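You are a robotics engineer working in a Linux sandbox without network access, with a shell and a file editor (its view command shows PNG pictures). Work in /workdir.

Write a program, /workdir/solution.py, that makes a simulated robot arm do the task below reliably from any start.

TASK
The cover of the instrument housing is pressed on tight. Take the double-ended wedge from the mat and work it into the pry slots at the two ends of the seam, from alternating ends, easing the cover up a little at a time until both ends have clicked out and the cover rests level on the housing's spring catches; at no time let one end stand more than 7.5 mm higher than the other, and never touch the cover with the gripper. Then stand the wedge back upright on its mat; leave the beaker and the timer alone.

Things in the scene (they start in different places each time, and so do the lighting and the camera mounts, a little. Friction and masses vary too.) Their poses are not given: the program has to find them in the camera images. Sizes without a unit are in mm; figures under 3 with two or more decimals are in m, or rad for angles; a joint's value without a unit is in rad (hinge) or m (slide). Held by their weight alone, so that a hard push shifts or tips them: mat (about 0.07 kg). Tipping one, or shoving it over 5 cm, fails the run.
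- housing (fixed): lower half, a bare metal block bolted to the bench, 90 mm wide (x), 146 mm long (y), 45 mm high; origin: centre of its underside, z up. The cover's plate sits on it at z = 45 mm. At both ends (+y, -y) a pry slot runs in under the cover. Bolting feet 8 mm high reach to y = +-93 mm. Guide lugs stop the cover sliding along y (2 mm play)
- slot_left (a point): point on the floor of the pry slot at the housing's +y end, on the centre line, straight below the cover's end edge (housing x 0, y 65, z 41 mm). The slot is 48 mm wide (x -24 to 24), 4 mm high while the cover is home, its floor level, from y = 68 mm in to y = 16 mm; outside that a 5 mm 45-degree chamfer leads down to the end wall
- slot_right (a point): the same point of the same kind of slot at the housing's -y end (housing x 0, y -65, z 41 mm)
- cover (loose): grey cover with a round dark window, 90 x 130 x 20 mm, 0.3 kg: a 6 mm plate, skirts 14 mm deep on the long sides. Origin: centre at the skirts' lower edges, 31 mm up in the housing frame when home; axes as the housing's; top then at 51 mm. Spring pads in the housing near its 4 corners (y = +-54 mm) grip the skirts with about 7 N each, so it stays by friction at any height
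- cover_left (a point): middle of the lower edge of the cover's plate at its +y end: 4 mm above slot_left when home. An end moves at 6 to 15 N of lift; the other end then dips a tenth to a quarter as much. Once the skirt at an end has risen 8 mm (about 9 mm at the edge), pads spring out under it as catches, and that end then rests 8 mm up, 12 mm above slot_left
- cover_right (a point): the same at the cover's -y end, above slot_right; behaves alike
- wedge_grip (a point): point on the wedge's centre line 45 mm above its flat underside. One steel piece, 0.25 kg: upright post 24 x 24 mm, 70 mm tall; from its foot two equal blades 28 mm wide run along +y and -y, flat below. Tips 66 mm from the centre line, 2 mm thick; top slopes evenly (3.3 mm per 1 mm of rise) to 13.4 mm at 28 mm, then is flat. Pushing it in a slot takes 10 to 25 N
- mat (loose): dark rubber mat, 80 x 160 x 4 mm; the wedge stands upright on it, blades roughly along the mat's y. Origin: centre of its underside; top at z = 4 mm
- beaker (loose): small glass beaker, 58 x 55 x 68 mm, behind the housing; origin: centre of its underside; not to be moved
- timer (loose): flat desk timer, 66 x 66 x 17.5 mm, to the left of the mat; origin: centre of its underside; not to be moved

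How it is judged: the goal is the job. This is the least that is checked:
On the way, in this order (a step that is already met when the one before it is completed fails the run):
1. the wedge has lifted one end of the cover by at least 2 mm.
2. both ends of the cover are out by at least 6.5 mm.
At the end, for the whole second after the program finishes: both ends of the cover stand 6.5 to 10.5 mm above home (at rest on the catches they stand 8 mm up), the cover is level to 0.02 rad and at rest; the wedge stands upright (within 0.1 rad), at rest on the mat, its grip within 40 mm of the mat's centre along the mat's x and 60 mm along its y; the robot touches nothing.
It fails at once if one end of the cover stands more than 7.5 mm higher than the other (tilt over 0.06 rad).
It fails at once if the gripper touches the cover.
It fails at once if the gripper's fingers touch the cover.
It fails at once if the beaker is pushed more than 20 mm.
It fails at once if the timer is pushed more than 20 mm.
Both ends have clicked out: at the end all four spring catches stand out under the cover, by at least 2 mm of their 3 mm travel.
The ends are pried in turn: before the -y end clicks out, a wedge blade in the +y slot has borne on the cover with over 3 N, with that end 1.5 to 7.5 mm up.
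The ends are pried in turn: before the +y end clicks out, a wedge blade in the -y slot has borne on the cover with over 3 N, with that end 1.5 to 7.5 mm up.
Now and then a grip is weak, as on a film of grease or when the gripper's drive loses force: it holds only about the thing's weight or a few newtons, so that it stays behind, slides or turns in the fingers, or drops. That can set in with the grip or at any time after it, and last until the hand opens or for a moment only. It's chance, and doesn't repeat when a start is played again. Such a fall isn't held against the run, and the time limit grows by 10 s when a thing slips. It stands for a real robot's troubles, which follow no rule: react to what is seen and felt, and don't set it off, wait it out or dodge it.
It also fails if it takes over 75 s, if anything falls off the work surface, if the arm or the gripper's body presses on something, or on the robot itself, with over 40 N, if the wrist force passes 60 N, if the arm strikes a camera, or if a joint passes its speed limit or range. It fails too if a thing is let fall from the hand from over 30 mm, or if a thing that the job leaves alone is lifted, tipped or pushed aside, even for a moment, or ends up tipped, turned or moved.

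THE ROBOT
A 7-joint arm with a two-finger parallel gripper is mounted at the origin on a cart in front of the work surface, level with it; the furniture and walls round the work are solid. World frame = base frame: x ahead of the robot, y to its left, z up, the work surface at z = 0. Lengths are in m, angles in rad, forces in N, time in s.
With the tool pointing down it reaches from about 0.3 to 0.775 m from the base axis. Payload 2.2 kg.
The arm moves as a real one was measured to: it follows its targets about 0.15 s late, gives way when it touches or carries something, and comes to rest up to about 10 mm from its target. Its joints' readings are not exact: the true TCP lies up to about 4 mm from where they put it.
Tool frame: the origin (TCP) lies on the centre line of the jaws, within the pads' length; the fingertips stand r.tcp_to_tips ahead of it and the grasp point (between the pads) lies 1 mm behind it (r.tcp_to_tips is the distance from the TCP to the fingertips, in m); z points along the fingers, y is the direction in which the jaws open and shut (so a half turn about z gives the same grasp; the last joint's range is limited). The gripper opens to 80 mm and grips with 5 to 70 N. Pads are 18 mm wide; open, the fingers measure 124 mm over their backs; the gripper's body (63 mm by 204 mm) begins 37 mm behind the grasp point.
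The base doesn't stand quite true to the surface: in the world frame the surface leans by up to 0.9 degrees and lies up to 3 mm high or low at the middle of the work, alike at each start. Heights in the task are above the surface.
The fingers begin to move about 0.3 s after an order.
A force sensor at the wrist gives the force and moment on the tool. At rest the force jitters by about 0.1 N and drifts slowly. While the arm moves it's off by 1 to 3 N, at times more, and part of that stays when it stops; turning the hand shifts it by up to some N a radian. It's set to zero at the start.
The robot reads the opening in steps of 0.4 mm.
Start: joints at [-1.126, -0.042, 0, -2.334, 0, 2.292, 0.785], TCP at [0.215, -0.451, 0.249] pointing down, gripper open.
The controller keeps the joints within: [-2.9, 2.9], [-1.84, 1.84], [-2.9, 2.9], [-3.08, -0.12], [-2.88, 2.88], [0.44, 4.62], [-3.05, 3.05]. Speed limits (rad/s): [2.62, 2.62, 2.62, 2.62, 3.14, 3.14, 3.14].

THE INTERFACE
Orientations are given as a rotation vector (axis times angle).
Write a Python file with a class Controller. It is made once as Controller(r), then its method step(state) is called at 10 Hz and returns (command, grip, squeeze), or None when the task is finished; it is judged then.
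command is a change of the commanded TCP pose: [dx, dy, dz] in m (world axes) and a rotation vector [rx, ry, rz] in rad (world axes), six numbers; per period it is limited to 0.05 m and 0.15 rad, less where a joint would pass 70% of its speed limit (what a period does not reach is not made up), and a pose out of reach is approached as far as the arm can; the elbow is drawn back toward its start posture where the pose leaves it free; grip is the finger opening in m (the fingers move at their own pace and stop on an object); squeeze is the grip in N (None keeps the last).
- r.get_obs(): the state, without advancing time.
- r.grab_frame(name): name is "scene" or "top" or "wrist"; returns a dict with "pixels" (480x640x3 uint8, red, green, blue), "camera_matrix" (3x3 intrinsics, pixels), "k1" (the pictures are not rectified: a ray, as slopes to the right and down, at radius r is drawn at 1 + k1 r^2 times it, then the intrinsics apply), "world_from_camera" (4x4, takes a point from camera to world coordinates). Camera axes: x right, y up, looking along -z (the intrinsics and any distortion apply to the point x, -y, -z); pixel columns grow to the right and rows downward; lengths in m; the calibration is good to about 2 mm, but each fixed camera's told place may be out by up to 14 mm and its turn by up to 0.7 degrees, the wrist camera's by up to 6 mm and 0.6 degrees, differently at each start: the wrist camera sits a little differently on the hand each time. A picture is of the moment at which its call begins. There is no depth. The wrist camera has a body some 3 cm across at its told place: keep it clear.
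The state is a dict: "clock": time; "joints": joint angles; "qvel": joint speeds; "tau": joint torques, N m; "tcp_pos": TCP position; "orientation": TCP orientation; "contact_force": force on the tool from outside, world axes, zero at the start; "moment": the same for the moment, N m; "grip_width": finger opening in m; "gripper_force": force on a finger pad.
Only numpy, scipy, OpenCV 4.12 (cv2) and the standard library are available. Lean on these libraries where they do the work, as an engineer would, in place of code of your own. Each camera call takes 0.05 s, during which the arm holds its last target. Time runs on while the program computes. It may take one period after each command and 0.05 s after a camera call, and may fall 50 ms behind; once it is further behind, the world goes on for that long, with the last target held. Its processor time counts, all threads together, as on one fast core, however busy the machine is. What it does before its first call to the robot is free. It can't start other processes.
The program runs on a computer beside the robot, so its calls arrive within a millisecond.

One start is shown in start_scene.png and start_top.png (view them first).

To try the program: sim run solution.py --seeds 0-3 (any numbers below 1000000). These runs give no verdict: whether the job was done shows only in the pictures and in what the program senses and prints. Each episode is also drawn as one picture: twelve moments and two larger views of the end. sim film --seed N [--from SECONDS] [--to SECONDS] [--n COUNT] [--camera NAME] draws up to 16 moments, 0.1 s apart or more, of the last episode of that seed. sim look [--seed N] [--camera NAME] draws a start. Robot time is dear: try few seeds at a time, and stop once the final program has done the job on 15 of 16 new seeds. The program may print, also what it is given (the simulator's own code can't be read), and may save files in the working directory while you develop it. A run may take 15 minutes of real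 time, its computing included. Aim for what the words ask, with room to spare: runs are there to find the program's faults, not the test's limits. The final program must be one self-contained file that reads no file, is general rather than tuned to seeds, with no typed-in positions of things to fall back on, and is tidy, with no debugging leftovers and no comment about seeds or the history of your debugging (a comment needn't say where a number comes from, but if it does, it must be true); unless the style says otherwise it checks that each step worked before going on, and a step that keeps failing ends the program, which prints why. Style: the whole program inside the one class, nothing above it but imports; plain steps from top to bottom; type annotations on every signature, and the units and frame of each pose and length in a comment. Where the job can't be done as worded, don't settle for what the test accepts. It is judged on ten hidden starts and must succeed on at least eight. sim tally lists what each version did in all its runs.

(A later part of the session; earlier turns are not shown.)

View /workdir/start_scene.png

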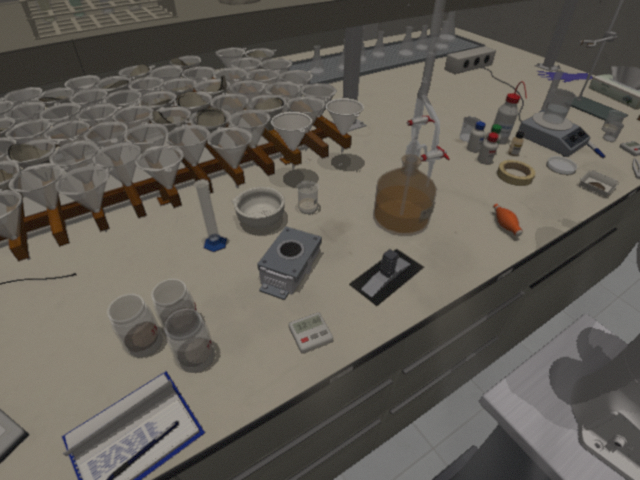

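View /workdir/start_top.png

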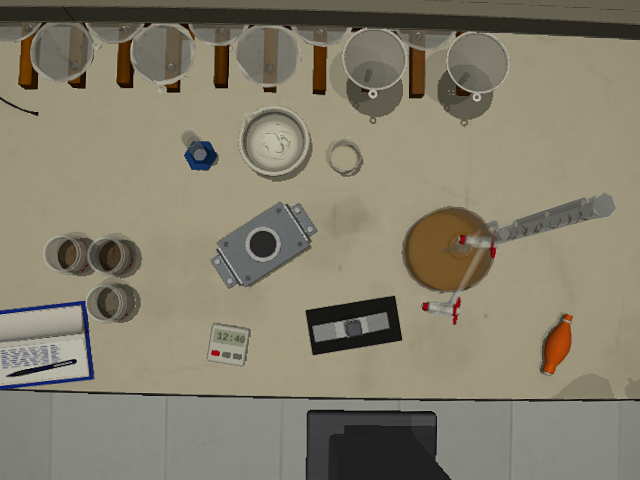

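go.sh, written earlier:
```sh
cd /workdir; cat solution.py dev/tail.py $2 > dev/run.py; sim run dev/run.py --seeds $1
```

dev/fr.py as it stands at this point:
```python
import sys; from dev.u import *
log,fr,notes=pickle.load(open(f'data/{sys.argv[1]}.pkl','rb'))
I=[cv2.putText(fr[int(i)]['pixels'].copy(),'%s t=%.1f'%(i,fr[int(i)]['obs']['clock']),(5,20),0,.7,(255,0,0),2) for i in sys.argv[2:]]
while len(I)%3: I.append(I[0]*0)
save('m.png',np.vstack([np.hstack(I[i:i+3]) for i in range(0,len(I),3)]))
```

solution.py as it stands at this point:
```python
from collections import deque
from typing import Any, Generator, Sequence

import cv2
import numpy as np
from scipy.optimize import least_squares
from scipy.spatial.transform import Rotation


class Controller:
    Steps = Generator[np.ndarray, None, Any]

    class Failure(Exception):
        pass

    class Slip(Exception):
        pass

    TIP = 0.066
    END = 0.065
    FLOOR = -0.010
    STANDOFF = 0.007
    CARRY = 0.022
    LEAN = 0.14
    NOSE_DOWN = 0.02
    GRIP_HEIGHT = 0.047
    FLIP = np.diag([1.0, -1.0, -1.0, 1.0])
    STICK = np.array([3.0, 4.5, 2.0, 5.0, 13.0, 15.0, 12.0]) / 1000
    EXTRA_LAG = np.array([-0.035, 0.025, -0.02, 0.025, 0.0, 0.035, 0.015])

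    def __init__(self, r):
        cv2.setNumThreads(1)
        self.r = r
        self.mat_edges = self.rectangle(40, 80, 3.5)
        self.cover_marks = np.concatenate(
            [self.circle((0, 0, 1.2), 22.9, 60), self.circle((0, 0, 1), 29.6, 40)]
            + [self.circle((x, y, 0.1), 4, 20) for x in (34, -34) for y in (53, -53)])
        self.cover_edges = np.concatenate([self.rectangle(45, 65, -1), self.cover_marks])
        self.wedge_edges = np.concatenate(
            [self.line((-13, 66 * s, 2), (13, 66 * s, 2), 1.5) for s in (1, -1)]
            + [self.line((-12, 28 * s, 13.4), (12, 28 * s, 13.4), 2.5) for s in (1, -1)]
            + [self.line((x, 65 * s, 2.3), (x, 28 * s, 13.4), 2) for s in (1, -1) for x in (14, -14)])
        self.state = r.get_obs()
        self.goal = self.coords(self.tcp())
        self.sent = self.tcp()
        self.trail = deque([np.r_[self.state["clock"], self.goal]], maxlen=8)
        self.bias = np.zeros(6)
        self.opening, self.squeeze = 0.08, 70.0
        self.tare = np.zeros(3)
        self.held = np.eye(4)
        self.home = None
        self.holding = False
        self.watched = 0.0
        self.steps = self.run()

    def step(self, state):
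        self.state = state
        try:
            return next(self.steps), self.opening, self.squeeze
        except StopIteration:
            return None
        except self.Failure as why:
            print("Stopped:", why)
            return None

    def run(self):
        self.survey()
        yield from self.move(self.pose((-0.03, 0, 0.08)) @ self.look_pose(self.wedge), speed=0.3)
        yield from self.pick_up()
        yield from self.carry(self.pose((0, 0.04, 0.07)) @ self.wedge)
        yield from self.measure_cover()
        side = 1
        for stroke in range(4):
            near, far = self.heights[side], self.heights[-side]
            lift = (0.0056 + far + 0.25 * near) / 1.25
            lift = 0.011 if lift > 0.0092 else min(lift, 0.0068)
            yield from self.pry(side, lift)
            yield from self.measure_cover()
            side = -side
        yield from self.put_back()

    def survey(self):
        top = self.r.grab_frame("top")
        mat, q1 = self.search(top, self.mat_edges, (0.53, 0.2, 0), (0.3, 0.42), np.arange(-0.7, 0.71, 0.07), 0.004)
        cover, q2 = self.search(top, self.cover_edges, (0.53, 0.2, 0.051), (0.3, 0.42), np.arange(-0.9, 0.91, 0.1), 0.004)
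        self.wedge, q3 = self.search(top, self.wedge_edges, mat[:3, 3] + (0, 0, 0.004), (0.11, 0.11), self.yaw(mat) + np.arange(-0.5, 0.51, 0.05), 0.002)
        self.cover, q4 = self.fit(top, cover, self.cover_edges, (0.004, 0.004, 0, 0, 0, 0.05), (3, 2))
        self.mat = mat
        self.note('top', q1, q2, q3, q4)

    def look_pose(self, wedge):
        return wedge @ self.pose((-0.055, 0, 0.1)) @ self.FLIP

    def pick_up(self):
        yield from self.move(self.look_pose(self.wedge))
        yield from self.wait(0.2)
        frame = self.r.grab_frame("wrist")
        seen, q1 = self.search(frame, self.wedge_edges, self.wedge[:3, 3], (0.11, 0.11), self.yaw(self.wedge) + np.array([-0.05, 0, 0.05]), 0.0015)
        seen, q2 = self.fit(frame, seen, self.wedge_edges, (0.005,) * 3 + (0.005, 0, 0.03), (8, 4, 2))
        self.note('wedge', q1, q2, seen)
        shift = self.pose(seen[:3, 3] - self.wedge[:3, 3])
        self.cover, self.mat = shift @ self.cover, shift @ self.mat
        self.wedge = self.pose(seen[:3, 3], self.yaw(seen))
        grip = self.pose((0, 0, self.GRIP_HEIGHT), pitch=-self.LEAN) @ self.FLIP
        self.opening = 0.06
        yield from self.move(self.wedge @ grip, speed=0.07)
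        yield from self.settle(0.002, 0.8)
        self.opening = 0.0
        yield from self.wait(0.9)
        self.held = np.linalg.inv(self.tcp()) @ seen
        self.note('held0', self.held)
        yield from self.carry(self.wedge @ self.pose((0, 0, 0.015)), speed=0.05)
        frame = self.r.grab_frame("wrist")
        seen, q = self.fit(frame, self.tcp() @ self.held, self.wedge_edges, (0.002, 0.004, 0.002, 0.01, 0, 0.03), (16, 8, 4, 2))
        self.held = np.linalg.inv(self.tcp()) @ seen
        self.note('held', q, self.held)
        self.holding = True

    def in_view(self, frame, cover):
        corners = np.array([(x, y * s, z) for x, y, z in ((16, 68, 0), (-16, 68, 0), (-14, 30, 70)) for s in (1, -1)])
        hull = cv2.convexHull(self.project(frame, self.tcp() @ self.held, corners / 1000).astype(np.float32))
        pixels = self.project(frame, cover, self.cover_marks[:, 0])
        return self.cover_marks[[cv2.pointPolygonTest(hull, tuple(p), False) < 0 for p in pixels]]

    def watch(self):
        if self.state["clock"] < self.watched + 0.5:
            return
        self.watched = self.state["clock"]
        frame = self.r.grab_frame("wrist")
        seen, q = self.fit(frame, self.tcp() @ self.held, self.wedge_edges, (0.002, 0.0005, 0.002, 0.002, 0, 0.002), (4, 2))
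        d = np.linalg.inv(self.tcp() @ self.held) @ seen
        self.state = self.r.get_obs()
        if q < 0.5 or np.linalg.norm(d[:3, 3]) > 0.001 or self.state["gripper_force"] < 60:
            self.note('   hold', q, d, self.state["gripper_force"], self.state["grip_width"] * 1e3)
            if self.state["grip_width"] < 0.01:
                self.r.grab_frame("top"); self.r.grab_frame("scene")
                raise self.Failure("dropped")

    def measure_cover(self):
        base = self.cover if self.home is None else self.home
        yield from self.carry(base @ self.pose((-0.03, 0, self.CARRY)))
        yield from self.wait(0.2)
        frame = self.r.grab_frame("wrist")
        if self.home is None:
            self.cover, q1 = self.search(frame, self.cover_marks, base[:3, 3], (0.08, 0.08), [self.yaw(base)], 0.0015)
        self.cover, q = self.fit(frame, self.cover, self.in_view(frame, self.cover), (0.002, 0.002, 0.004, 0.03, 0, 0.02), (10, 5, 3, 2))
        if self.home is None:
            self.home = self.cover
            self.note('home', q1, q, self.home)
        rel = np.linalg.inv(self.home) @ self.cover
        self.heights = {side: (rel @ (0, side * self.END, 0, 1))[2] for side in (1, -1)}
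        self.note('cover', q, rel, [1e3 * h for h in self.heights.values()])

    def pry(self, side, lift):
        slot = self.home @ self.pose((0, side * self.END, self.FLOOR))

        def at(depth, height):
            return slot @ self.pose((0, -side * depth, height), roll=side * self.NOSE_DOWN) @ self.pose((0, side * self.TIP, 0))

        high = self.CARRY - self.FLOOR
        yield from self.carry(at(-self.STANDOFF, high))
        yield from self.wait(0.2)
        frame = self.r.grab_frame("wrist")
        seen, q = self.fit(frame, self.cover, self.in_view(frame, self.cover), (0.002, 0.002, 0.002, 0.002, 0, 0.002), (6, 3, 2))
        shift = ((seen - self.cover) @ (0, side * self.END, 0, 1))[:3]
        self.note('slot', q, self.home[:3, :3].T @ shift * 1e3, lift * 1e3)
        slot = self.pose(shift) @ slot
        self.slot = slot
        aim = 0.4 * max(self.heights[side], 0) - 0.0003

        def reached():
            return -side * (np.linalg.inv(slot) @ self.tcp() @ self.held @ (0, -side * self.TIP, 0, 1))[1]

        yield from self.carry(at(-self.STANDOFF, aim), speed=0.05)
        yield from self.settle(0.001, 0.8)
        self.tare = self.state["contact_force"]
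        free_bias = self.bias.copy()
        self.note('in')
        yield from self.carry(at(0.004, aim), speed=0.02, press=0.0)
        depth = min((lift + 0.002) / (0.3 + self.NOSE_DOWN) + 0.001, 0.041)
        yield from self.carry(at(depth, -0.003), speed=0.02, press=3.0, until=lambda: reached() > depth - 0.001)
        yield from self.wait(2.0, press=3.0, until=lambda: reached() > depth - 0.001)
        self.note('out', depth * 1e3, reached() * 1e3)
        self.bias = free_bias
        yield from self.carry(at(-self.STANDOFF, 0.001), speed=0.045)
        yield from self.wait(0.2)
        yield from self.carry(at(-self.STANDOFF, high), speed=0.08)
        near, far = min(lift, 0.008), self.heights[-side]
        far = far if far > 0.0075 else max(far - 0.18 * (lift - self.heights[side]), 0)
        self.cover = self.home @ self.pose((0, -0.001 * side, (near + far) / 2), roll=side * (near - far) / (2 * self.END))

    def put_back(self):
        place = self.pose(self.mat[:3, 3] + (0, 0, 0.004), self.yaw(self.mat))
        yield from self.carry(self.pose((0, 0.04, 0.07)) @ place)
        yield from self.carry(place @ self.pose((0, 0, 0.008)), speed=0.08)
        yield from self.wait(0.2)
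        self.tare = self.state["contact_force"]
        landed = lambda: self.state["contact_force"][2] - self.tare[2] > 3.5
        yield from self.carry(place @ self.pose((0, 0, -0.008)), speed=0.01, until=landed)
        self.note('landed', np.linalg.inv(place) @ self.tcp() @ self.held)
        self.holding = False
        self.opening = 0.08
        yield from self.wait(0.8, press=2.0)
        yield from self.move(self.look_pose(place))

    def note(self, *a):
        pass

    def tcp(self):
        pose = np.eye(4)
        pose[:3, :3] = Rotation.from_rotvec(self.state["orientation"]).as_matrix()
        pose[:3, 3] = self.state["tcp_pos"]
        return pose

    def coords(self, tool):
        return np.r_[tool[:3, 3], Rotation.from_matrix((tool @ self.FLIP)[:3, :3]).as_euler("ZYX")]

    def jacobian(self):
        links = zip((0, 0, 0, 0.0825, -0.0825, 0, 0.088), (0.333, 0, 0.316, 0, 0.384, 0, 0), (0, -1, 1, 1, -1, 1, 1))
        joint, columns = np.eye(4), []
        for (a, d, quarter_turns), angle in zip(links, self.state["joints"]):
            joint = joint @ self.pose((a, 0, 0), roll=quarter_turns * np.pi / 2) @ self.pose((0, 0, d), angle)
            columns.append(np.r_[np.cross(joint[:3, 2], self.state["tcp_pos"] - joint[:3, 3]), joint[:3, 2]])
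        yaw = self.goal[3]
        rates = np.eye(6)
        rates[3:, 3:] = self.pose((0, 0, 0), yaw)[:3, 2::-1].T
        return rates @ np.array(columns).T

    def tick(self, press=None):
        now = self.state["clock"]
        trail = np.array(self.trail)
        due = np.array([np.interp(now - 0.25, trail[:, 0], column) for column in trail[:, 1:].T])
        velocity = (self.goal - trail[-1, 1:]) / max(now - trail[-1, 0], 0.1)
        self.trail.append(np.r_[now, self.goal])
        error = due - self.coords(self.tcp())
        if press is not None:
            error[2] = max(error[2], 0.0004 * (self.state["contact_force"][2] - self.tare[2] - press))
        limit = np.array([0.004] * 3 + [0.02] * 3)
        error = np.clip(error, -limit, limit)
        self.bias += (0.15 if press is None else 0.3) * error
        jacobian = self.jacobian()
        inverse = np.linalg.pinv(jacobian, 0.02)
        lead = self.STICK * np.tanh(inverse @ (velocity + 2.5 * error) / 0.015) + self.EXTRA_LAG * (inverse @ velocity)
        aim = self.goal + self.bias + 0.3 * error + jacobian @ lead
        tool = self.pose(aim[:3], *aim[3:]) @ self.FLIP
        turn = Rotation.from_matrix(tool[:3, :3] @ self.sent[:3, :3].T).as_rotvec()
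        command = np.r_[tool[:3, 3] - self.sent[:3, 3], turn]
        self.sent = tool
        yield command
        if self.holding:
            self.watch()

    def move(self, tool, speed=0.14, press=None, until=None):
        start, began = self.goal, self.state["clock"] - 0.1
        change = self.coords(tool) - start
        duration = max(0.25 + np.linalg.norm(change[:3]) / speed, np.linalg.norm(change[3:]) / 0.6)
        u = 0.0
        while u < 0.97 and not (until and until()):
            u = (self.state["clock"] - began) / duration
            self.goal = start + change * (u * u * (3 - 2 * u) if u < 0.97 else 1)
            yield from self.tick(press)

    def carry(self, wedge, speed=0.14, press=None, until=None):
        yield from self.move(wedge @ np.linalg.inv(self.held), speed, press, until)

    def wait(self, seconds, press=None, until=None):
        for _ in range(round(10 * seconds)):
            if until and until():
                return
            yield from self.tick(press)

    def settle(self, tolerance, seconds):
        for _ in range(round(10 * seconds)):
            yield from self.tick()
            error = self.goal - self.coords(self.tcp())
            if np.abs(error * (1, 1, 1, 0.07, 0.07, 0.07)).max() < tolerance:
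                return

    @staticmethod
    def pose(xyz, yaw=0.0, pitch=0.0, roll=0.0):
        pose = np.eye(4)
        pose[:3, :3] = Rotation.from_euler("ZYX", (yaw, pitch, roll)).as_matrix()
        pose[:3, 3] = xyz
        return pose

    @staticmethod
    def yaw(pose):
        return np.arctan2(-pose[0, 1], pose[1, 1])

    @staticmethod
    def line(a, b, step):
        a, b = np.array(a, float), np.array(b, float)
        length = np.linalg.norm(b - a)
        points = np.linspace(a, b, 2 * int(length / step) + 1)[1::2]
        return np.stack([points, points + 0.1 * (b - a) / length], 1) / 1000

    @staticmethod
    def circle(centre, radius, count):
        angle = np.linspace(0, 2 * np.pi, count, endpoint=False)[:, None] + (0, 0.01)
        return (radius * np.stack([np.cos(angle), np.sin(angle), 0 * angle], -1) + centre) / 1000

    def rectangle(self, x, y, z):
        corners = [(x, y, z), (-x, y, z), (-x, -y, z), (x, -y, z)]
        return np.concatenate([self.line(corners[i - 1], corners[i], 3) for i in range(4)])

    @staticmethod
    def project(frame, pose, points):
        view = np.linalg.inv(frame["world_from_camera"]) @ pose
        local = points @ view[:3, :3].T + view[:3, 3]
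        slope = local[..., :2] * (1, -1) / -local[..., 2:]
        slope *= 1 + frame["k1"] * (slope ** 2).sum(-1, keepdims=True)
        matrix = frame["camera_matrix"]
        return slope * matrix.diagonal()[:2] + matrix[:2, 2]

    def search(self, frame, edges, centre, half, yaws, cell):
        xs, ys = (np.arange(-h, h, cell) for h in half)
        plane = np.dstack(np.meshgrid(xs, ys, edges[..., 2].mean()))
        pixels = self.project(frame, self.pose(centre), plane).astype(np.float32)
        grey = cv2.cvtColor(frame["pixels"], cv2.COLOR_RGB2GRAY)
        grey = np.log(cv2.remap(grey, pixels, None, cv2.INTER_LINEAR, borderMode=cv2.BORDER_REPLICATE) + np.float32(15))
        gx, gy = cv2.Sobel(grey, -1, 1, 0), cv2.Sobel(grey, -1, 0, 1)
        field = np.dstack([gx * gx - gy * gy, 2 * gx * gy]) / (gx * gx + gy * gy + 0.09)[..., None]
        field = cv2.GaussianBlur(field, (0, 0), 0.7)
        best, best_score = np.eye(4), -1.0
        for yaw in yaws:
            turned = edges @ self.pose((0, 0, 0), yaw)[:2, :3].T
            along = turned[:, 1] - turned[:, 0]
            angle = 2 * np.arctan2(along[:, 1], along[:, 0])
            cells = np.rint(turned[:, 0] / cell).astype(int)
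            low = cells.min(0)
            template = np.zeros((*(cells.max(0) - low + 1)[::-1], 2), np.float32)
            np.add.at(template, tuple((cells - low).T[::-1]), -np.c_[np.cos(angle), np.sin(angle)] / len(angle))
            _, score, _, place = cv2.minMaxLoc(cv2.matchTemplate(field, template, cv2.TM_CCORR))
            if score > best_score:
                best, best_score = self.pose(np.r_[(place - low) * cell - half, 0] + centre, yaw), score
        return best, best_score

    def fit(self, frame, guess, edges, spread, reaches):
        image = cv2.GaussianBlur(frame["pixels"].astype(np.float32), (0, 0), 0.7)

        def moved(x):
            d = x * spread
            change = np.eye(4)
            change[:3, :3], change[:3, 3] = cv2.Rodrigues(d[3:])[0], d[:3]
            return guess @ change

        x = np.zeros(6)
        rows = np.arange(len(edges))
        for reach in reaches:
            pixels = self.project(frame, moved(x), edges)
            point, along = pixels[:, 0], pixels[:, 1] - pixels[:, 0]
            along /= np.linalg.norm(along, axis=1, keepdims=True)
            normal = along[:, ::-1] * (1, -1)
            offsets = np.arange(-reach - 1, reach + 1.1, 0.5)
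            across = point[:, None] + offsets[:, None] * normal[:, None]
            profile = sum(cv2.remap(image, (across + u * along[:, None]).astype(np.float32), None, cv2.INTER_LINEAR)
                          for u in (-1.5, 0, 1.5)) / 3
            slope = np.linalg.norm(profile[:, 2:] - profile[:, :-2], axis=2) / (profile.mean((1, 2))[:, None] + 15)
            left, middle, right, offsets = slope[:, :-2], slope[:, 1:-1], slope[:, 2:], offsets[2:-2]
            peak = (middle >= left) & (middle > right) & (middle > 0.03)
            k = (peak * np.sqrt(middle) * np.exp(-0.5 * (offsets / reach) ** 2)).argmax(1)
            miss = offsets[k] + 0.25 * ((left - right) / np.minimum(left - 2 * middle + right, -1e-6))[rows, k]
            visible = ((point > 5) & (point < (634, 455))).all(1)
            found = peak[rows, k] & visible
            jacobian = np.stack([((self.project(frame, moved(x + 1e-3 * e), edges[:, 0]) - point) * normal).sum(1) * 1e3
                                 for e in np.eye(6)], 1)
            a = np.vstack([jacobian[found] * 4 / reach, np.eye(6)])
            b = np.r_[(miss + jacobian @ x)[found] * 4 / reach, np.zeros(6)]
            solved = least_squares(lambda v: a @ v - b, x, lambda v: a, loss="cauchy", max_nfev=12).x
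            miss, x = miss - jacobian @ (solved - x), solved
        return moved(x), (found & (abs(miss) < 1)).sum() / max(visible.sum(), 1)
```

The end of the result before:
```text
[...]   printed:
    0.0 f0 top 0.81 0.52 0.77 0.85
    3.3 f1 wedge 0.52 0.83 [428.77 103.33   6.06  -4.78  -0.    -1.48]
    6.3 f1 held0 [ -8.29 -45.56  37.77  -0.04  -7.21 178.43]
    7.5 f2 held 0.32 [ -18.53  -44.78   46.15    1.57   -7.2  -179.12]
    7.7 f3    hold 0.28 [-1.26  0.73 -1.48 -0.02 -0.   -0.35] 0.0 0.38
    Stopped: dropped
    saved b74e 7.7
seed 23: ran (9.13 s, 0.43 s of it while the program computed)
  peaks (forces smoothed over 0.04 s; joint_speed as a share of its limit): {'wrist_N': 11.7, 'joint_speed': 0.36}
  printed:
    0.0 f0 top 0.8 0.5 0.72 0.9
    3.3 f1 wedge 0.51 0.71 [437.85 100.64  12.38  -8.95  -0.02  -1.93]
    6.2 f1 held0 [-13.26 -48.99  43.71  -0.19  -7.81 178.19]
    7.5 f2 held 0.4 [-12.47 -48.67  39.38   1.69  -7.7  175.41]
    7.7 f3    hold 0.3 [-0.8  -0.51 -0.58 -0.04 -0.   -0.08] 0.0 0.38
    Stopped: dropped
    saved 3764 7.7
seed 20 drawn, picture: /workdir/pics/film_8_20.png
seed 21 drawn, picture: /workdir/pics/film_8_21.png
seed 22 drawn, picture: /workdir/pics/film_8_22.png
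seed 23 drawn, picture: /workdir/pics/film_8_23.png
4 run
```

```bash
cd /workdir; python3 - <<'E'
from dev.u import *
log,fr,n=pickle.load(open('data/b74e.pkl','rb'))
for l in log[:8]+log[8:60:6]: print('%.2f'%l['clock'],l['goal'][:3],l['sent'][:3,3],l['tcp_pos'])
E
```

```text
0.00 [ 0.2154 -0.4468  0.2479] [ 0.2173 -0.4467  0.2492] [ 0.2146 -0.4503  0.2483]
0.57 [ 0.2434 -0.3215  0.2334] [ 0.2421 -0.318   0.2342] [ 0.2146 -0.4503  0.2483]
0.68 [ 0.2511 -0.2872  0.2295] [ 0.2487 -0.2816  0.2282] [ 0.2156 -0.4491  0.2477]
0.78 [ 0.2593 -0.2508  0.2253] [ 0.2568 -0.2447  0.2233] [ 0.2232 -0.43    0.2408]
0.88 [ 0.2677 -0.213   0.2209] [ 0.2648 -0.2074  0.2199] [ 0.2375 -0.3904  0.2316]
0.97 [ 0.2763 -0.1745  0.2165] [ 0.273  -0.1699  0.2158] [ 0.2494 -0.3478  0.2264]
1.07 [ 0.2849 -0.136   0.212 ] [ 0.2815 -0.1323  0.2105] [ 0.2561 -0.3078  0.2241]
1.18 [ 0.2934 -0.0981  0.2076] [ 0.2905 -0.0955  0.2049] [ 0.2614 -0.2695  0.222 ]
1.27 [ 0.3016 -0.0615  0.2034] [ 0.2997 -0.0601  0.1999] [ 0.268  -0.2312  0.2183]
1.88 [0.3365 0.0945 0.1854] [0.351  0.1015 0.1808] [ 0.3132 -0.0329  0.1972]
2.48 [0.3526 0.1064 0.1482] [0.3725 0.1203 0.1374] [0.336  0.0358 0.1829]
3.08 [0.3692 0.1064 0.104 ] [0.3893 0.1243 0.0923] [0.3644 0.0418 0.1099]
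3.73 [0.3903 0.1053 0.086 ] [0.4123 0.1278 0.0734] [0.3769 0.0424 0.1026]
4.33 [0.4246 0.1035 0.0566] [0.4461 0.1299 0.043 ] [0.4124 0.0462 0.0672]
4.92 [0.4288 0.1033 0.0531] [0.4483 0.1325 0.0358] [0.4278 0.0427 0.059 ]
5.53 [0.4288 0.1033 0.0531] [0.448  0.1364 0.032 ] [0.4286 0.043  0.0592]
6.12 [0.4288 0.1033 0.0531] [0.449  0.1393 0.0348] [0.4259 0.0549 0.0484]
```

```bash
cd /workdir; python3 - <<'E'
s=open('solution.py').read()
s=s.replace('''start, began = self.goal, self.state["clock"] - 0.1''','start = self.goal')
s=s.replace('''u = (self.state["clock"] - began) / duration''','''u += np.clip(self.state["clock"] - self.trail[-1][0], 0.1, 0.15) / duration''')
s=s.replace('''        tool = self.pose(aim[:3], *aim[3:]) @ self.FLIP
''','''        last = self.coords(self.sent)
        aim = last + (aim - last) / max(1, np.linalg.norm((aim - last)[:3]) / 0.045, np.linalg.norm((aim - last)[3:]) / 0.12)
        tool = self.pose(aim[:3], *aim[3:]) @ self.FLIP
''')
open('solution.py','w').write(s)
E
bash dev/go.sh 20
```

```text
seed 20: stopped at 51.43 s: the program stopped with an error, or used up its computing time (51.43 s, 0.47 s of it while the program computed)
  peaks (forces smoothed over 0.04 s; joint_speed as a share of its limit): {'wrist_N': 29.27, 'joint_speed': 0.32}
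  printed:
    Traceback (most recent call last):
      File "/workdir/dev/run.py", line 399, in step
        _pk.dump((s._log, s._fr, s._notes), open('/workdir/data/%s.pkl' % key, 'wb')); print('saved', key, '%.1f' % st['clock'])
        ~~~~~~~~^^^^^^^^^^^^^^^^^^^^^^^^^^^^^^^^^^^^^^^^^^^^^^^^^^^^^^^^^^^^^^^^^^^^^
    OSError: [Errno 27] File too large
    0.0 f0 top 0.74 0.54 0.73 1.0
    3.6 f1 wedge 0.63 0.95 [439.66  88.96   8.41   2.89  -0.    -0.6 ]
    6.0 f1 held0 [ -6.53  -0.87  45.84  -0.29  -7.84 179.56]
    6.6 f2 held 0.7 [ -6.21  -0.02  45.65  -0.64  -7.84 179.81]
    9.0 f7    hold 0.66 [ 0.73 -0.72  1.29 -0.12 -0.   -0.05] 69.96 23.44
    9.1 f8 home 0.58 0.99 [566.72 262.52  54.87  26.54   0.    -0.2 ]
    9.1 f8 cover 0.99 [-0.  0.  0. -0.  0. -0.] [0. 0.]
    10.6 f12 slot 1.0 [1.01 0.33 0.33] 4.48
    12.4 f15 in
    14.9 f20    hold 0.49 [ 1.06 -0.6   2.16 -0.01  0.    0.  ] 70.0 23.44
    14.9 f20 out 21.25 32.5
    18.2 f26    hold 0.63 [ 0.91 -0.74  1.84 -0.26 -0.   -0.02] 69.99 23.44
    18.2 f27 cover 0.99 [ 0.2  -1.31  3.51 -0.19  0.01  3.05] [6.97 0.05]
    18.7 f28    hold 0.62 [ 0.96 -0.67  1.9  -0.28 -0.   -0.02] 69.99 23.44
    19.3 f29    hold 0.66 [ 0.98 -0.75  1.97 -0.24  0.    0.01] 69.99 23.44
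    19.7 f30 slot 1.0 [-0.93 -0.48  0.79] 11.0
    20.7 f32 in
    21.0 f33    hold 0.66 [ 0.9  -0.64  1.8  -0.28  0.    0.01] 69.99 23.44
    21.5 f34    hold 0.52 [-0.42 -0.21 -1.37 -0.27 -0.   -0.29] 69.99 23.44
    22.1 f35    hold 0.47 [ 0.94 -0.47  1.97 -0.47  0.    0.44] 69.99 23.44
    22.6 f36    hold 0.45 [ 0.8   0.76  1.54 -0.69  0.    0.04] 70.08 23.44
    23.2 f37    hold 0.36 [-0.01 -0.4  -0.51 -0.63  0.    0.03] 70.06 23.44
    23.7 f38    hold 0.31 [-0.13  0.09 -0.61 -0.42 -0.   -0.03] 70.2 23.44
    23.7 f38 out 41.0 50.23
    24.3 f39    hold 0.36 [ 0.13 -0.02 -0.74 -0.78  0.    0.02] 70.0 23.44
    24.8 f40    hold 0.63 [ 0.75 -0.55  1.55 -0.24  0.    0.02] 69.99 23.44
    25.4 f41    hold 0.65 [ 0.79 -0.61  1.63 -0.28  0.    0.02] 69.99 23.44
    26.5 f43    hold 0.64 [ 1.15 -0.84  2.29 -0.21  0.    0.  ] 69.99 23.44
    27.0 f44    hold 0.63 [ 0.94 -0.7   1.89 -0.27 -0.   -0.03] 69.99 23.44
    27.3 f45 cover 0.99 [ 0.21  1.79  6.86  0.07  0.   -1.46] [5.21 8.52]
    27.5 f46    hold 0.64 [ 0.55 -0.49  1.16 -0.26  0.    0.01] 69.99 23.44
    28.9 f49 slot 1.0 [1.   0.48 0.59] 11.0
    30.0 f51 in
    31.9 f55    hold 0.54 [ 0.94 -0.78  1.84 -0.14 -0.   -0.06] 70.0 23.44
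    32.4 f56    hold 0.49 [ 0.95 -0.6   1.69 -0.04  0.    0.  ] 69.99 23.44
    33.0 f57    hold 0.45 [ 0.79 -0.65  1.58 -0.18 -0.   -0.02] 70.0 23.44
    33.1 f57 out 41.0 46.71
    33.5 f58    hold 0.45 [ 1.19 -1.07  1.84  0.    0.   -0.03] 70.07 23.44
    36.8 f64    hold 0.62 [ 0.85 -0.7   1.74 -0.25 -0.   -0.05] 69.99 23.44
    36.8 f65 cover 1.0 [-0.54 -1.16  8.09  0.76  0.   -0.06] [8.02 8.16]
    37.3 f66    hold 0.59 [ 1.02 -0.71  2.   -0.25 -0.   -0.02] 69.99 23.44
    37.9 f67    hold 0.67 [ 0.79 -0.58  1.61 -0.27  0.    0.01] 69.99 23.44
    38.3 f68 slot 0.99 [-0.89 -0.56  0.9 ] 11.0
    39.2 f70 in
    40.7 f73    hold 0.46 [ 0.46 -0.13  0.79 -1.01  0.01  1.57] 69.99 23.44
    41.2 f74    hold 0.34 [-0.46 -0.07 -0.67 -0.09  0.    0.02] 69.99 23.44
    41.8 f75    hold 0.28 [-0.5  -0.07 -0.74 -0.08 -0.   -0.02] 69.99 23.44
    42.3 f76    hold 0.43 [ 0.35  0.18 -0.26 -0.88 -0.   -0.02] 69.99 23.44
    42.3 f76 out 41.0 40.35
    42.9 f77    hold 0.3 [-0.67  0.03 -1.04 -0.03  0.    0.  ] 69.99 23.44
    45.1 f81    hold 0.62 [ 1.09 -0.84  2.22 -0.23  0.    0.01] 69.99 23.44
    45.6 f82    hold 0.62 [ 0.94 -0.71  1.91 -0.28  0.    0.  ] 69.99 23.44
    45.9 f83 cover 0.99 [-0.98  2.06  8.02  0.06  0.   -0.14] [7.86 8.19]
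    46.1 f84    hold 0.63 [ 0.76 -0.59  1.55 -0.23 -0.   -0.04] 69.99 23.44
    49.8 f90 landed [ 0.03  0.1   0.86 -0.02 -0.12 -0.01]
seed 20 drawn, picture: /workdir/pics/film_9_20.png
1 run
```

```bash
cd /workdir; python3 - <<'E'
t=open('dev/tail.py').read()
t=t.replace("_pk.dump((s._log, s._fr, s._notes)","_pk.dump((s._log, [dict(f, pixels=cv2.imencode('.jpg', f['pixels'], [cv2.IMWRITE_JPEG_QUALITY, 98, cv2.IMWRITE_JPEG_SAMPLING_FACTOR, cv2.IMWRITE_JPEG_SAMPLING_FACTOR_444])[1]) for f in s._fr], s._notes)")
open('dev/tail.py','w').write(t)
open('dev/u.py','a').write('''
def load(k):
    log,fr,n=pickle.load(open(f'data/{k}.pkl','rb'))
    for f in fr:
        if f['pixels'].ndim<3: f['pixels']=cv2.imdecode(f['pixels'],1)
    return log,fr,n
''')
for n in ('lg','fr'):
    t=open(f'dev/{n}.py').read().replace("pickle.load(open(f'data/{sys.argv[1]}.pkl','rb'))","load(sys.argv[1])"); open(f'dev/{n}.py','w').write(t)
E
cat > dev/short.py <<'E'

_B2 = Controller
class Controller(_B2):
    def step(s, st):
        if st['clock'] > 25: s.steps = iter(())
        return super().step(st)
E
bash dev/go.sh 20 dev/short.py | grep -v hold; python3 -m dev.lg 7749 10.5 15.8 | cut -c1-135;  python3 -m dev.lg 7749 20.3 24 | cut -c1-135; python3 -m dev.fr 7749 1 2 8 12 20 27
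```

View /workdir/m.png

```text
seed 20: ran (26.34 s, 0.29 s of it while the program computed)
  peaks (forces smoothed over 0.04 s; joint_speed as a share of its limit): {'wrist_N': 26.57, 'joint_speed': 0.32}
  printed:
    0.0 f0 top 0.74 0.54 0.73 1.0
    3.4 f1 wedge 0.63 0.94 [439.66  88.96   8.4    2.89  -0.    -0.59]
    5.8 f1 held0 [ -6.53  -0.87  45.84  -0.29  -7.84 179.58]
    6.4 f2 held 0.7 [ -6.22  -0.02  45.63  -0.66  -7.84 179.8 ]
    8.9 f8 home 0.58 0.99 [566.71 262.51  54.88  26.55   0.    -0.16]
    8.9 f8 cover 0.99 [-0. -0.  0.  0.  0. -0.] [-0.  0.]
    10.4 f12 slot 1.0 [0.98 0.29 0.29] 4.48
    12.2 f15 in
    14.4 f19 out 21.25 25.72
    17.8 f26 cover 1.0 [ 0.22 -1.    2.61 -0.19  0.01  2.27] [5.19 0.03]
    19.4 f30 slot 1.0 [-0.95 -0.37  0.74] 6.8
    20.4 f32 in
    23.6 f38 out 28.5 27.52
    saved 7749 25.0
seed 20 drawn, picture: /workdir/pics/film_10_20.png
1 run
10.54 x  1.6 d  -3.8 z 32.3 ypr [-0.1 -0.2  0.9] F [-1.9 -2.4 -3.2] M [-1.1  3.4 -0.5] bias [6.2 3.4 2.4] [-0.3  0.   0. ] w 23.4 70
10.64 x  1.2 d  -3.1 z 31.2 ypr [-0.2 -0.1  0.9] F [-2.1 -1.5 -2.7] M [-0.6  3.  -0.5] bias [5.9 3.9 2.2] [-0.2  0.   0.1] w 23.4 70
10.74 x -0.9 d  -4.6 z 26.6 ypr [-0.   0.3  0.8] F [-2.2 -2.6 -2.2] M [-0.6  3.1 -0.5] bias [5.9 4.2 2.1] [-0.2 -0.   0.1] w 23.4 70
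10.84 x -3.3 d  -7.6 z 19.9 ypr [0.3 0.7 0.8] F [-2.8 -0.2 -2.9] M [ 0.2  3.8 -0.3] bias [6.3 3.8 2.3] [-0.3 -0.1  0.1] w 23.4 70
10.99 x -2.7 d  -8.8 z 11.9 ypr [0.4 0.7 0.9] F [-2.6 -1.4 -4. ] M [ 0.3  3.7 -0.3] bias [6.6 3.5 2.5] [-0.4 -0.2  0.2] w 23.4 70
11.09 x -0.7 d  -6.5 z  8.7 ypr [0.1 0.4 0.9] F [-2.8 -1.5 -3.5] M [-0.1  3.1 -0.4] bias [6.7 3.6 2.4] [-0.4 -0.3  0.2] w 23.4 70
11.19 x  0.4 d  -4.0 z  5.0 ypr [-0.1  0.3  0.9] F [-2.2 -2.  -2.4] M [-0.9  2.9 -0.5] bias [6.6 4.  2.3] [-0.4 -0.3  0.3] w 23.4 70
11.29 x -0.5 d  -4.2 z  0.8 ypr [-0.3  0.4  1. ] F [-2.8 -1.7 -3. ] M [-0.8  3.5 -0.5] bias [6.5 4.4 2.3] [-0.3 -0.4  0.3] w 23.4 70
11.39 x -1.3 d  -6.7 z -1.5 ypr [-0.2  0.5  1.1] F [-2.6 -2.3 -3.3] M [-0.4  3.7 -0.3] bias [6.6 4.2 2.5] [-0.3 -0.5  0.3] w 23.4 70
11.54 x  0.1 d -10.3 z -0.4 ypr [0.  0.2 1.2] F [-2.4 -1.5 -2.9] M [ 0.3  3.5 -0.2] bias [6.6 3.7 2.5] [-0.3 -0.5  0.3] w 23.4 70
11.64 x  1.2 d  -9.2 z  0.4 ypr [-0.   0.1  1.1] F [-2.4 -0.8 -2.7] M [ 0.2  3.3 -0.3] bias [6.4 3.4 2.4] [-0.3 -0.5  0.3] w 23.4 70
11.74 x  1.6 d  -6.0 z  0.5 ypr [-0.3  0.1  1. ] F [-1.9 -1.7 -2.9] M [-0.7  3.5 -0.4] bias [6.1 3.5 2.3] [-0.3 -0.5  0.3] w 23.4 70
11.84 x  1.8 d  -4.4 z  0.5 ypr [-0.4  0.1  0.9] F [-2.  -1.7 -3.1] M [-1.   3.3 -0.5] bias [5.7 3.9 2.2] [-0.2 -0.5  0.4] w 23.4 70
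11.94 x  1.6 d  -5.5 z  0.4 ypr [-0.4  0.1  1. ] F [-2.2 -1.2 -3.2] M [-0.6  3.3 -0.5] bias [5.5 3.9 2.1] [-0.2 -0.5  0.4] w 23.4 70
12.09 x  1.1 d  -8.9 z  0.2 ypr [-0.2  0.1  1.2] F [-2.5 -0.8 -2.7] M [ 0.1  3.5 -0.4] bias [5.2 3.6 2. ] [-0.1 -0.6  0.4] w 23.4 70
12.19 x  1.2 d  -9.4 z  0.3 ypr [-0.1  0.1  1.2] F [0. 0. 0.] M [ 0.2  3.4 -0.3] bias [4.8 2.9 2. ] [-0.1 -0.6  0.4] w 23.4 70
12.29 x  1.5 d  -7.6 z  0.3 ypr [-0.   0.1  1.1] F [-0.  -0.5  0.7] M [-0.2  3.4 -0.4] bias [4.3 2.7 2.1] [-0.1 -0.6  0.4] w 23.4 70
12.39 x  1.9 d  -5.1 z  0.3 ypr [-0.1  0.1  1. ] F [-0.  -0.4  0.2] M [-0.6  3.4 -0.4] bias [3.7 3.2 2.1] [-0.1 -0.7  0.4] w 23.4 70
12.49 x  2.0 d  -4.0 z  0.1 ypr [-0.1  0.1  1. ] F [-0.2 -0.4  0.2] M [-0.6  3.4 -0.5] bias [3.1 3.6 2.1] [-0.  -0.7  0.4] w 23.4 70
12.64 x  1.7 d  -4.2 z -0.5 ypr [-0.1  0.1  1.2] F [-0.1  0.   0.1] M [-0.2  3.6 -0.4] bias [2.5 3.4 2.2] [-0.  -0.7  0.4] w 23.4 70
12.74 x  1.7 d  -3.5 z -1.0 ypr [-0.   0.   1.3] F [-0.8  1.9  1.4] M [5.7 4.6 0. ] bias [2.  2.8 2.3] [ 0.  -0.7  0.4] w 23.4 70
12.84 x  1.8 d  -3.5 z -1.1 ypr [ 0.  -0.   1.3] F [-1.3  3.2  3.3] M [ 6.7  6.4 -0.2] bias [1.5 1.7 2.7] [ 0.  -0.7  0.3] w 23.4 70
12.94 x  1.7 d  -3.3 z -1.1 ypr [0.1 0.  1.3] F [-1.2  4.8  2.9] M [11.5  5.   0.6] bias [1.2 0.5 3.1] [-0.  -0.7  0.3] w 23.4 70
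13.04 x  1.5 d  -3.1 z -1.0 ypr [0.1 0.  1.4] F [0.2 6.6 2.3] M [16.   2.9  1.4] bias [ 1.1 -0.8  3.2] [-0.  -0.7  0.2] w 23.4 70
13.19 x  1.5 d  -2.9 z -1.0 ypr [0.1 0.  1.4] F [-0.2  7.7  2.5] M [18.8  2.4  1.7] bias [ 1.  -2.1  3.3] [-0.  -0.7  0.1] w 23.4 70
13.29 x  1.6 d  -2.8 z -1.0 ypr [0.1 0.  1.4] F [-0.6  9.2  3. ] M [22.8  4.1  1.9] bias [ 1.  -3.4  3.4] [-0.1 -0.8  0. ] w 23.4 70
13.39 x  1.7 d  -2.6 z -1.0 ypr [ 0.2 -0.1  1.5] F [-1.2 10.8  3.3] M [26.8  5.2  2.1] bias [ 1.1 -4.8  3.4] [-0.1 -0.7 -0.1] w 23.4 70
13.49 x  1.6 d  -2.4 z -0.9 ypr [ 0.1 -0.1  1.6] F [-1.1 12.8  4. ] M [31.6  5.   2.7] bias [ 1.3 -6.2  3.5] [-0.1 -0.7 -0.2] w 23.4 70
13.59 x  1.6 d  -2.2 z -0.9 ypr [ 0.1 -0.2  1.7] F [-0.9 15.5  4.6] M [37.2  4.5  3.4] bias [ 1.8 -7.9  3.7] [-0.1 -0.7 -0.4] w 23.4 70
13.74 x  1.6 d  -1.9 z -1.0 ypr [ 0.2 -0.2  1.7] F [-1.4 17.9  5.6] M [43.7  5.3  3.9] bias [ 2.4 -9.5  4.1] [-0.2 -0.6 -0.6] w 23.4 70
13.84 x  1.7 d  -1.6 z -0.9 ypr [ 0.2 -0.2  1.8] F [-1.8 21.1  5.7] M [51.6  6.7  4.5] bias [  2.9 -11.1   4.4] [-0.2 -0.6 -0.8] w 23.4
13.94 x  1.8 d  -1.4 z -0.8 ypr [ 0.1 -0.2  1.8] F [-2.2 23.4  5.6] M [57.5  7.6  4.9] bias [  3.4 -12.7   4.7] [-0.2 -0.5 -1. ] w 23.4
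14.04 x  1.9 d  -1.0 z -0.6 ypr [ 0.1 -0.2  1.8] F [-2.5 24.7  7.3] M [60.8  8.5  5.3] bias [  4.  -14.3   5.2] [-0.2 -0.5 -1.2] w 23.4
14.14 x  2.1 d  -0.4 z -0.2 ypr [-0.  -0.2  1.9] F [-2.8 26.3  5.4] M [65.7  9.5  5.7] bias [  4.5 -15.9   5.3] [-0.2 -0.4 -1.4] w 23.4
14.29 x  4.3 d  19.5 z  0.4 ypr [-0.5 -0.3  0.9] F [-0.7 13.7 -0.2] M [31.   3.2  3.4] bias [  3.1 -16.5   4.9] [-0.  -0.3 -1.3] w 23.4
14.39 x  4.5 d  25.7 z  0.3 ypr [-0.6 -0.3  0.6] F [ 1.  10.3  1.2] M [24.8  2.5  2.7] bias [4.8 4.1 1.6] [-0.1 -0.5  0.4] w 23.4 70
14.49 x  4.4 d  25.5 z  0.1 ypr [-0.4 -0.3  0.6] F [2.1 7.7 2.4] M [17.3  0.5  1.9] bias [4.3 4.5 1.2] [-0.  -0.5  0.5] w 23.4 70
14.59 x  4.1 d  24.4 z -0.2 ypr [-0.2 -0.2  0.6] F [ 3.  -4.2  3. ] M [-13.1  -3.8   0.2] bias [3.9 4.9 0.9] [ 0.  -0.4  0.6] w 23.4 70
14.69 x  4.0 d  23.6 z -0.4 ypr [-0.1 -0.2  0.6] F [ 0.4 -4.4  6.7] M [-14.    1.9  -1.2] bias [3.5 5.5 0.7] [ 0.  -0.4  0.7] w 23.4 70
14.84 x  3.5 d  18.3 z -0.5 ypr [ 0.1 -0.2  0.9] F [-0.1 -4.   8.5] M [-15.1   2.   -1.4] bias [3.1 6.1 0.5] [-0.  -0.4  0.7] w 23.4 70
14.94 x  3.3 d  13.7 z -0.4 ypr [ 0.4 -0.2  0.9] F [ 0.  -4.2  6. ] M [-13.3   2.1  -1.2] bias [2.8 6.7 0.4] [-0.1 -0.4  0.7] w 23.4 70
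15.04 x  2.5 d   6.3 z -0.3 ypr [ 0.6 -0.2  1. ] F [ 0.5 -2.9  5.9] M [-9.7  2.2 -0.9] bias [2.5 7.  0.4] [-0.2 -0.3  0.8] w 23.4 70
15.14 x  1.4 d  -1.3 z -0.2 ypr [ 0.7 -0.2  1.1] F [-0.9 -2.4  3.9] M [-6.5  2.5 -0.7] bias [2.4 6.8 0.5] [-0.3 -0.3  0.8] w 23.4 70
15.24 x  0.1 d  -7.2 z -0.5 ypr [ 0.5 -0.2  1.2] F [-0.4 -0.3 -0.2] M [ 0.2  3.6 -0.3] bias [2.6 6.2 0.6] [-0.3 -0.3  0.7] w 23.4 70
15.39 x -0.9 d -10.6 z -0.6 ypr [ 0.2 -0.1  1.4] F [ 0.  -0.1  0.3] M [ 0.1  3.8 -0.4] bias [2.7 5.7 0.8] [-0.3 -0.3  0.7] w 23.4 70
15.49 x -0.8 d  -9.7 z -0.6 ypr [ 0.1 -0.1  1.3] F [-0.1  0.1  0.4] M [-0.4  3.8 -0.3] bias [2.9 5.3 1. ] [-0.3 -0.2  0.7] w 23.4 70
15.59 x -0.7 d  -8.3 z -0.5 ypr [-0.  -0.2  1.3] F [-0.1 -0.1  0.2] M [-0.7  3.6 -0.4] bias [3.  5.1 1.2] [-0.3 -0.2  0.7] w 23.4 70
15.69 x -0.6 d  -8.0 z -0.5 ypr [-0.  -0.2  1.3] F [ 0.2 -0.3  0.8] M [-0.3  3.5 -0.4] bias [3.1 5.  1.4] [-0.3 -0.2  0.6] w 23.4 70
15.79 x -0.2 d  -8.1 z -0.2 ypr [-0.  -0.2  1.3] F [-0.  -0.3 -0.1] M [-0.3  3.9 -0.3] bias [3.1 4.8 1.8] [-0.3 -0.1  0.6] w 23.4 70
20.34 x -0.2 d  -7.1 z  2.1 ypr [-0.   0.3 -1.2] F [ 0.2 -0.1  0.8] M [ 0.4  3.3 -0.4] bias [6.1 1.2 2.4] [ 0.1 -0.6  0.6] w 23.4 70
20.44 x -0.7 d  -6.9 z  0.4 ypr [-0.   0.4 -1.1] F [0. 0. 0.] M [ 0.6  3.6 -0.4] bias [6.2 1.2 2.4] [ 0.2 -0.7  0.6] w 23.4 70
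20.54 x -0.6 d  -6.9 z  0.3 ypr [-0.   0.4 -1.1] F [ 0.5 -0.2  0.1] M [ 0.4  3.2 -0.4] bias [6.3 1.1 2.4] [ 0.2 -0.8  0.6] w 23.4 70
20.64 x  0.1 d  -6.7 z  0.5 ypr [-0.   0.2 -1.1] F [ 0.3 -0.7 -0.2] M [ 0.3  3.5 -0.4] bias [6.1 1.1 2.4] [ 0.2 -0.9  0.6] w 23.4 70
20.79 x  1.2 d  -4.9 z  1.0 ypr [ 0.1  0.  -1.1] F [ 1.2 -0.1 -0.2] M [ 0.5  3.4 -0.4] bias [5.7 0.9 2.4] [ 0.1 -0.9  0.6] w 23.4 70
20.89 x  1.5 d  -3.5 z  1.1 ypr [ 0.2 -0.  -1. ] F [-0.7 -0.4  0. ] M [ 0.5  3.5 -0.4] bias [5.2 1.  2.4] [ 0.1 -0.8  0.6] w 23.4 70
20.99 x  1.7 d  -2.1 z  1.1 ypr [ 0.3 -0.  -1. ] F [ 0.4 -0.6 -0. ] M [ 0.5  3.5 -0.4] bias [4.6 1.2 2.4] [-0.  -0.8  0.5] w 23.4 70
21.09 x  1.8 d  -0.7 z  1.1 ypr [ 0.4 -0.  -0.9] F [ 0.6 -0.5  0.4] M [ 0.5  3.4 -0.4] bias [3.9 1.6 2.5] [-0.1 -0.8  0.4] w 23.4 70
21.19 x  1.6 d   0.8 z  0.8 ypr [ 0.4  0.  -0.8] F [ 0.5 -0.4  0.1] M [ 0.3  3.4 -0.4] bias [3.3 2.1 2.4] [-0.2 -0.8  0.3] w 23.4 70
21.34 x  1.7 d   3.1 z  0.1 ypr [ 0.3 -0.  -0.8] F [ 0.3 -0.3  1.4] M [-0.1  3.8 -0.3] bias [2.7 2.4 2.4] [-0.3 -0.8  0.2] w 23.4 70
21.44 x  2.0 d   3.7 z  0.1 ypr [ 0.2 -0.1 -0.8] F [ 0.2 -0.6  1.8] M [-0.7  4.1 -0.4] bias [2.1 2.6 2.4] [-0.4 -0.8  0.1] w 23.4 70
21.54 x  2.2 d   3.8 z  0.0 ypr [ 0.1 -0.1 -0.8] F [-0.6 -1.1  3.1] M [-1.   5.2 -0.2] bias [1.4 2.8 2.4] [-0.4 -0.8  0. ] w 23.4 70
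21.64 x  2.1 d   3.9 z  0.0 ypr [ 0.  -0.1 -0.8] F [-0.4 -1.8  2.7] M [-1.8  4.9 -0.3] bias [0.8 3.2 2.4] [-0.4 -0.7 -0.1] w 23.4 70
21.74 x  2.4 d   4.7 z  0.0 ypr [-0.1 -0.2 -0.8] F [ 0.4 -2.3  2.7] M [-2.2  3.5 -0.7] bias [0.1 3.5 2.5] [-0.3 -0.7 -0.2] w 23.4 70
21.89 x  2.6 d   6.4 z  0.0 ypr [-0.2 -0.3 -0.9] F [ 0.4 -4.2  3.5] M [-7.4  2.8 -1.6] bias [-0.5  4.2  2.5] [-0.3 -0.6 -0.3] w 23.4 70
21.99 x  2.6 d   6.6 z  0.1 ypr [-0.2 -0.4 -1. ] F [ 1.1 -6.6  3.9] M [-12.8   1.5  -2.2] bias [-1.1  5.4  2.6] [-0.2 -0.4 -0.3] w 23.4
22.09 x  2.4 d   6.9 z  0.0 ypr [-0.2 -0.4 -1.2] F [ 2.1 -8.7  4. ] M [-18.5  -0.2  -3.3] bias [-1.7  7.   2.8] [-0.1 -0.3 -0.3] w 23.4
22.19 x  2.3 d   7.3 z  0.1 ypr [-0.3 -0.3 -1.4] F [  2.5 -11.3   4.3] M [-25.9  -1.5  -4.5] bias [-2.2  8.6  2.9] [-0.1 -0.2 -0.2] w 2
22.29 x  2.1 d   7.9 z  0.1 ypr [-0.3 -0.3 -1.6] F [  2.8 -14.6   3.7] M [-33.3  -1.8  -5.5] bias [-2.7 10.3  3.1] [ 0.  -0.2 -0. ] w 2
22.44 x  1.6 d   9.2 z  0.1 ypr [-0.4 -0.2 -1.7] F [  2.4 -16.1   4.1] M [-36.8  -1.9  -5.9] bias [-3.3 11.9  3.2] [ 0.1 -0.1  0.1] w 2
22.54 x  1.2 d  11.0 z  0.1 ypr [-0.5 -0.1 -1.6] F [  1.9 -16.3   5.7] M [-37.6  -1.1  -5.8] bias [-3.8 13.5  3.5] [ 0.3 -0.1  0.3] w 2
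22.64 x  0.4 d  14.1 z  0.0 ypr [-0.4 -0.1 -1.6] F [  2.4 -15.9   4.3] M [-36.6  -1.   -5.6] bias [-4.3 15.1  3.7] [ 0.4 -0.   0.4] w 2
22.74 x -0.6 d  17.7 z  0.0 ypr [-0.2  0.  -1.5] F [  1.9 -16.    3.5] M [-35.6  -1.3  -5.5] bias [-4.7 16.6  3.8] [ 0.4 -0.   0.5] w 2
22.84 x -1.4 d  20.7 z -0.0 ypr [ 0.1  0.  -1.5] F [  2.  -15.1   4.1] M [-34.7  -0.7  -5.1] bias [-4.6 17.9  3.8] [ 0.4 -0.1  0.6] w 2
22.99 x -1.9 d  22.5 z -0.0 ypr [ 0.2 -0.  -1.5] F [  2.2 -15.3   4.2] M [-35.5  -1.4  -5.5] bias [-4.3 19.1  4. ] [ 0.3 -0.   0.7] w 2
23.09 x -1.8 d  22.6 z -0.1 ypr [ 0.1 -0.  -1.4] F [  1.7 -16.3   4.3] M [-35.4   0.6  -4.8] bias [-4.  20.3  4.2] [ 0.3 -0.   0.8] w 2
23.19 x -1.7 d  22.7 z -0.1 ypr [-0.  -0.  -1.4] F [  0.7 -16.7   5.1] M [-37.1   2.2  -4.8] bias [-3.7 21.5  4.4] [ 0.3 -0.   0.9] w 2
23.29 x -1.6 d  23.2 z -0.0 ypr [-0.  -0.  -1.4] F [  0.7 -16.8   4.6] M [-36.3   2.4  -5. ] bias [-3.4 22.7  4.6] [ 0.3 -0.   0.9] w 2
23.39 x -1.5 d  24.8 z -0.0 ypr [ 0.1 -0.  -1.3] F [  0.2 -15.8   4.2] M [-35.7   3.   -4.8] bias [-3.  23.5  4.8] [0.2 0.  1. ] w 23.4
23.54 x -1.3 d  27.0 z -0.0 ypr [ 0.2 -0.  -1.3] F [ -0.1 -16.1   4.8] M [-35.5   4.   -4.6] bias [-2.7 23.9  5. ] [0.1 0.  1. ] w 23.4
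23.64 x -1.2 d  27.5 z -0.1 ypr [ 0.2 -0.  -1.3] F [ -0.4 -15.9   4.6] M [-35.5   4.9  -4.4] bias [6.2 1.3 2. ] [ 0.1 -0.6  0.6] w 23.4
23.74 x -1.2 d  27.3 z -0.0 ypr [ 0.1 -0.  -1.3] F [ -0.6 -13.8   3.7] M [-30.6   4.6  -3.6] bias [6.4 1.5 1.5] [ 0.1 -0.6  0.7] w 23.4
23.84 x -1.1 d  26.3 z -0.3 ypr [ 0.  -0.  -1.2] F [-0.5 -0.9  3.9] M [3.6 5.5 0.1] bias [6.5 1.8 1.1] [ 0.1 -0.6  0.7] w 23.4 70
23.94 x -1.0 d  26.2 z -0.3 ypr [ 0.  -0.1 -1.2] F [-2.1  1.   4.5] M [7.3 8.3 1.3] bias [6.7 1.6 0.8] [ 0.1 -0.6  0.7] w 23.4 70
```

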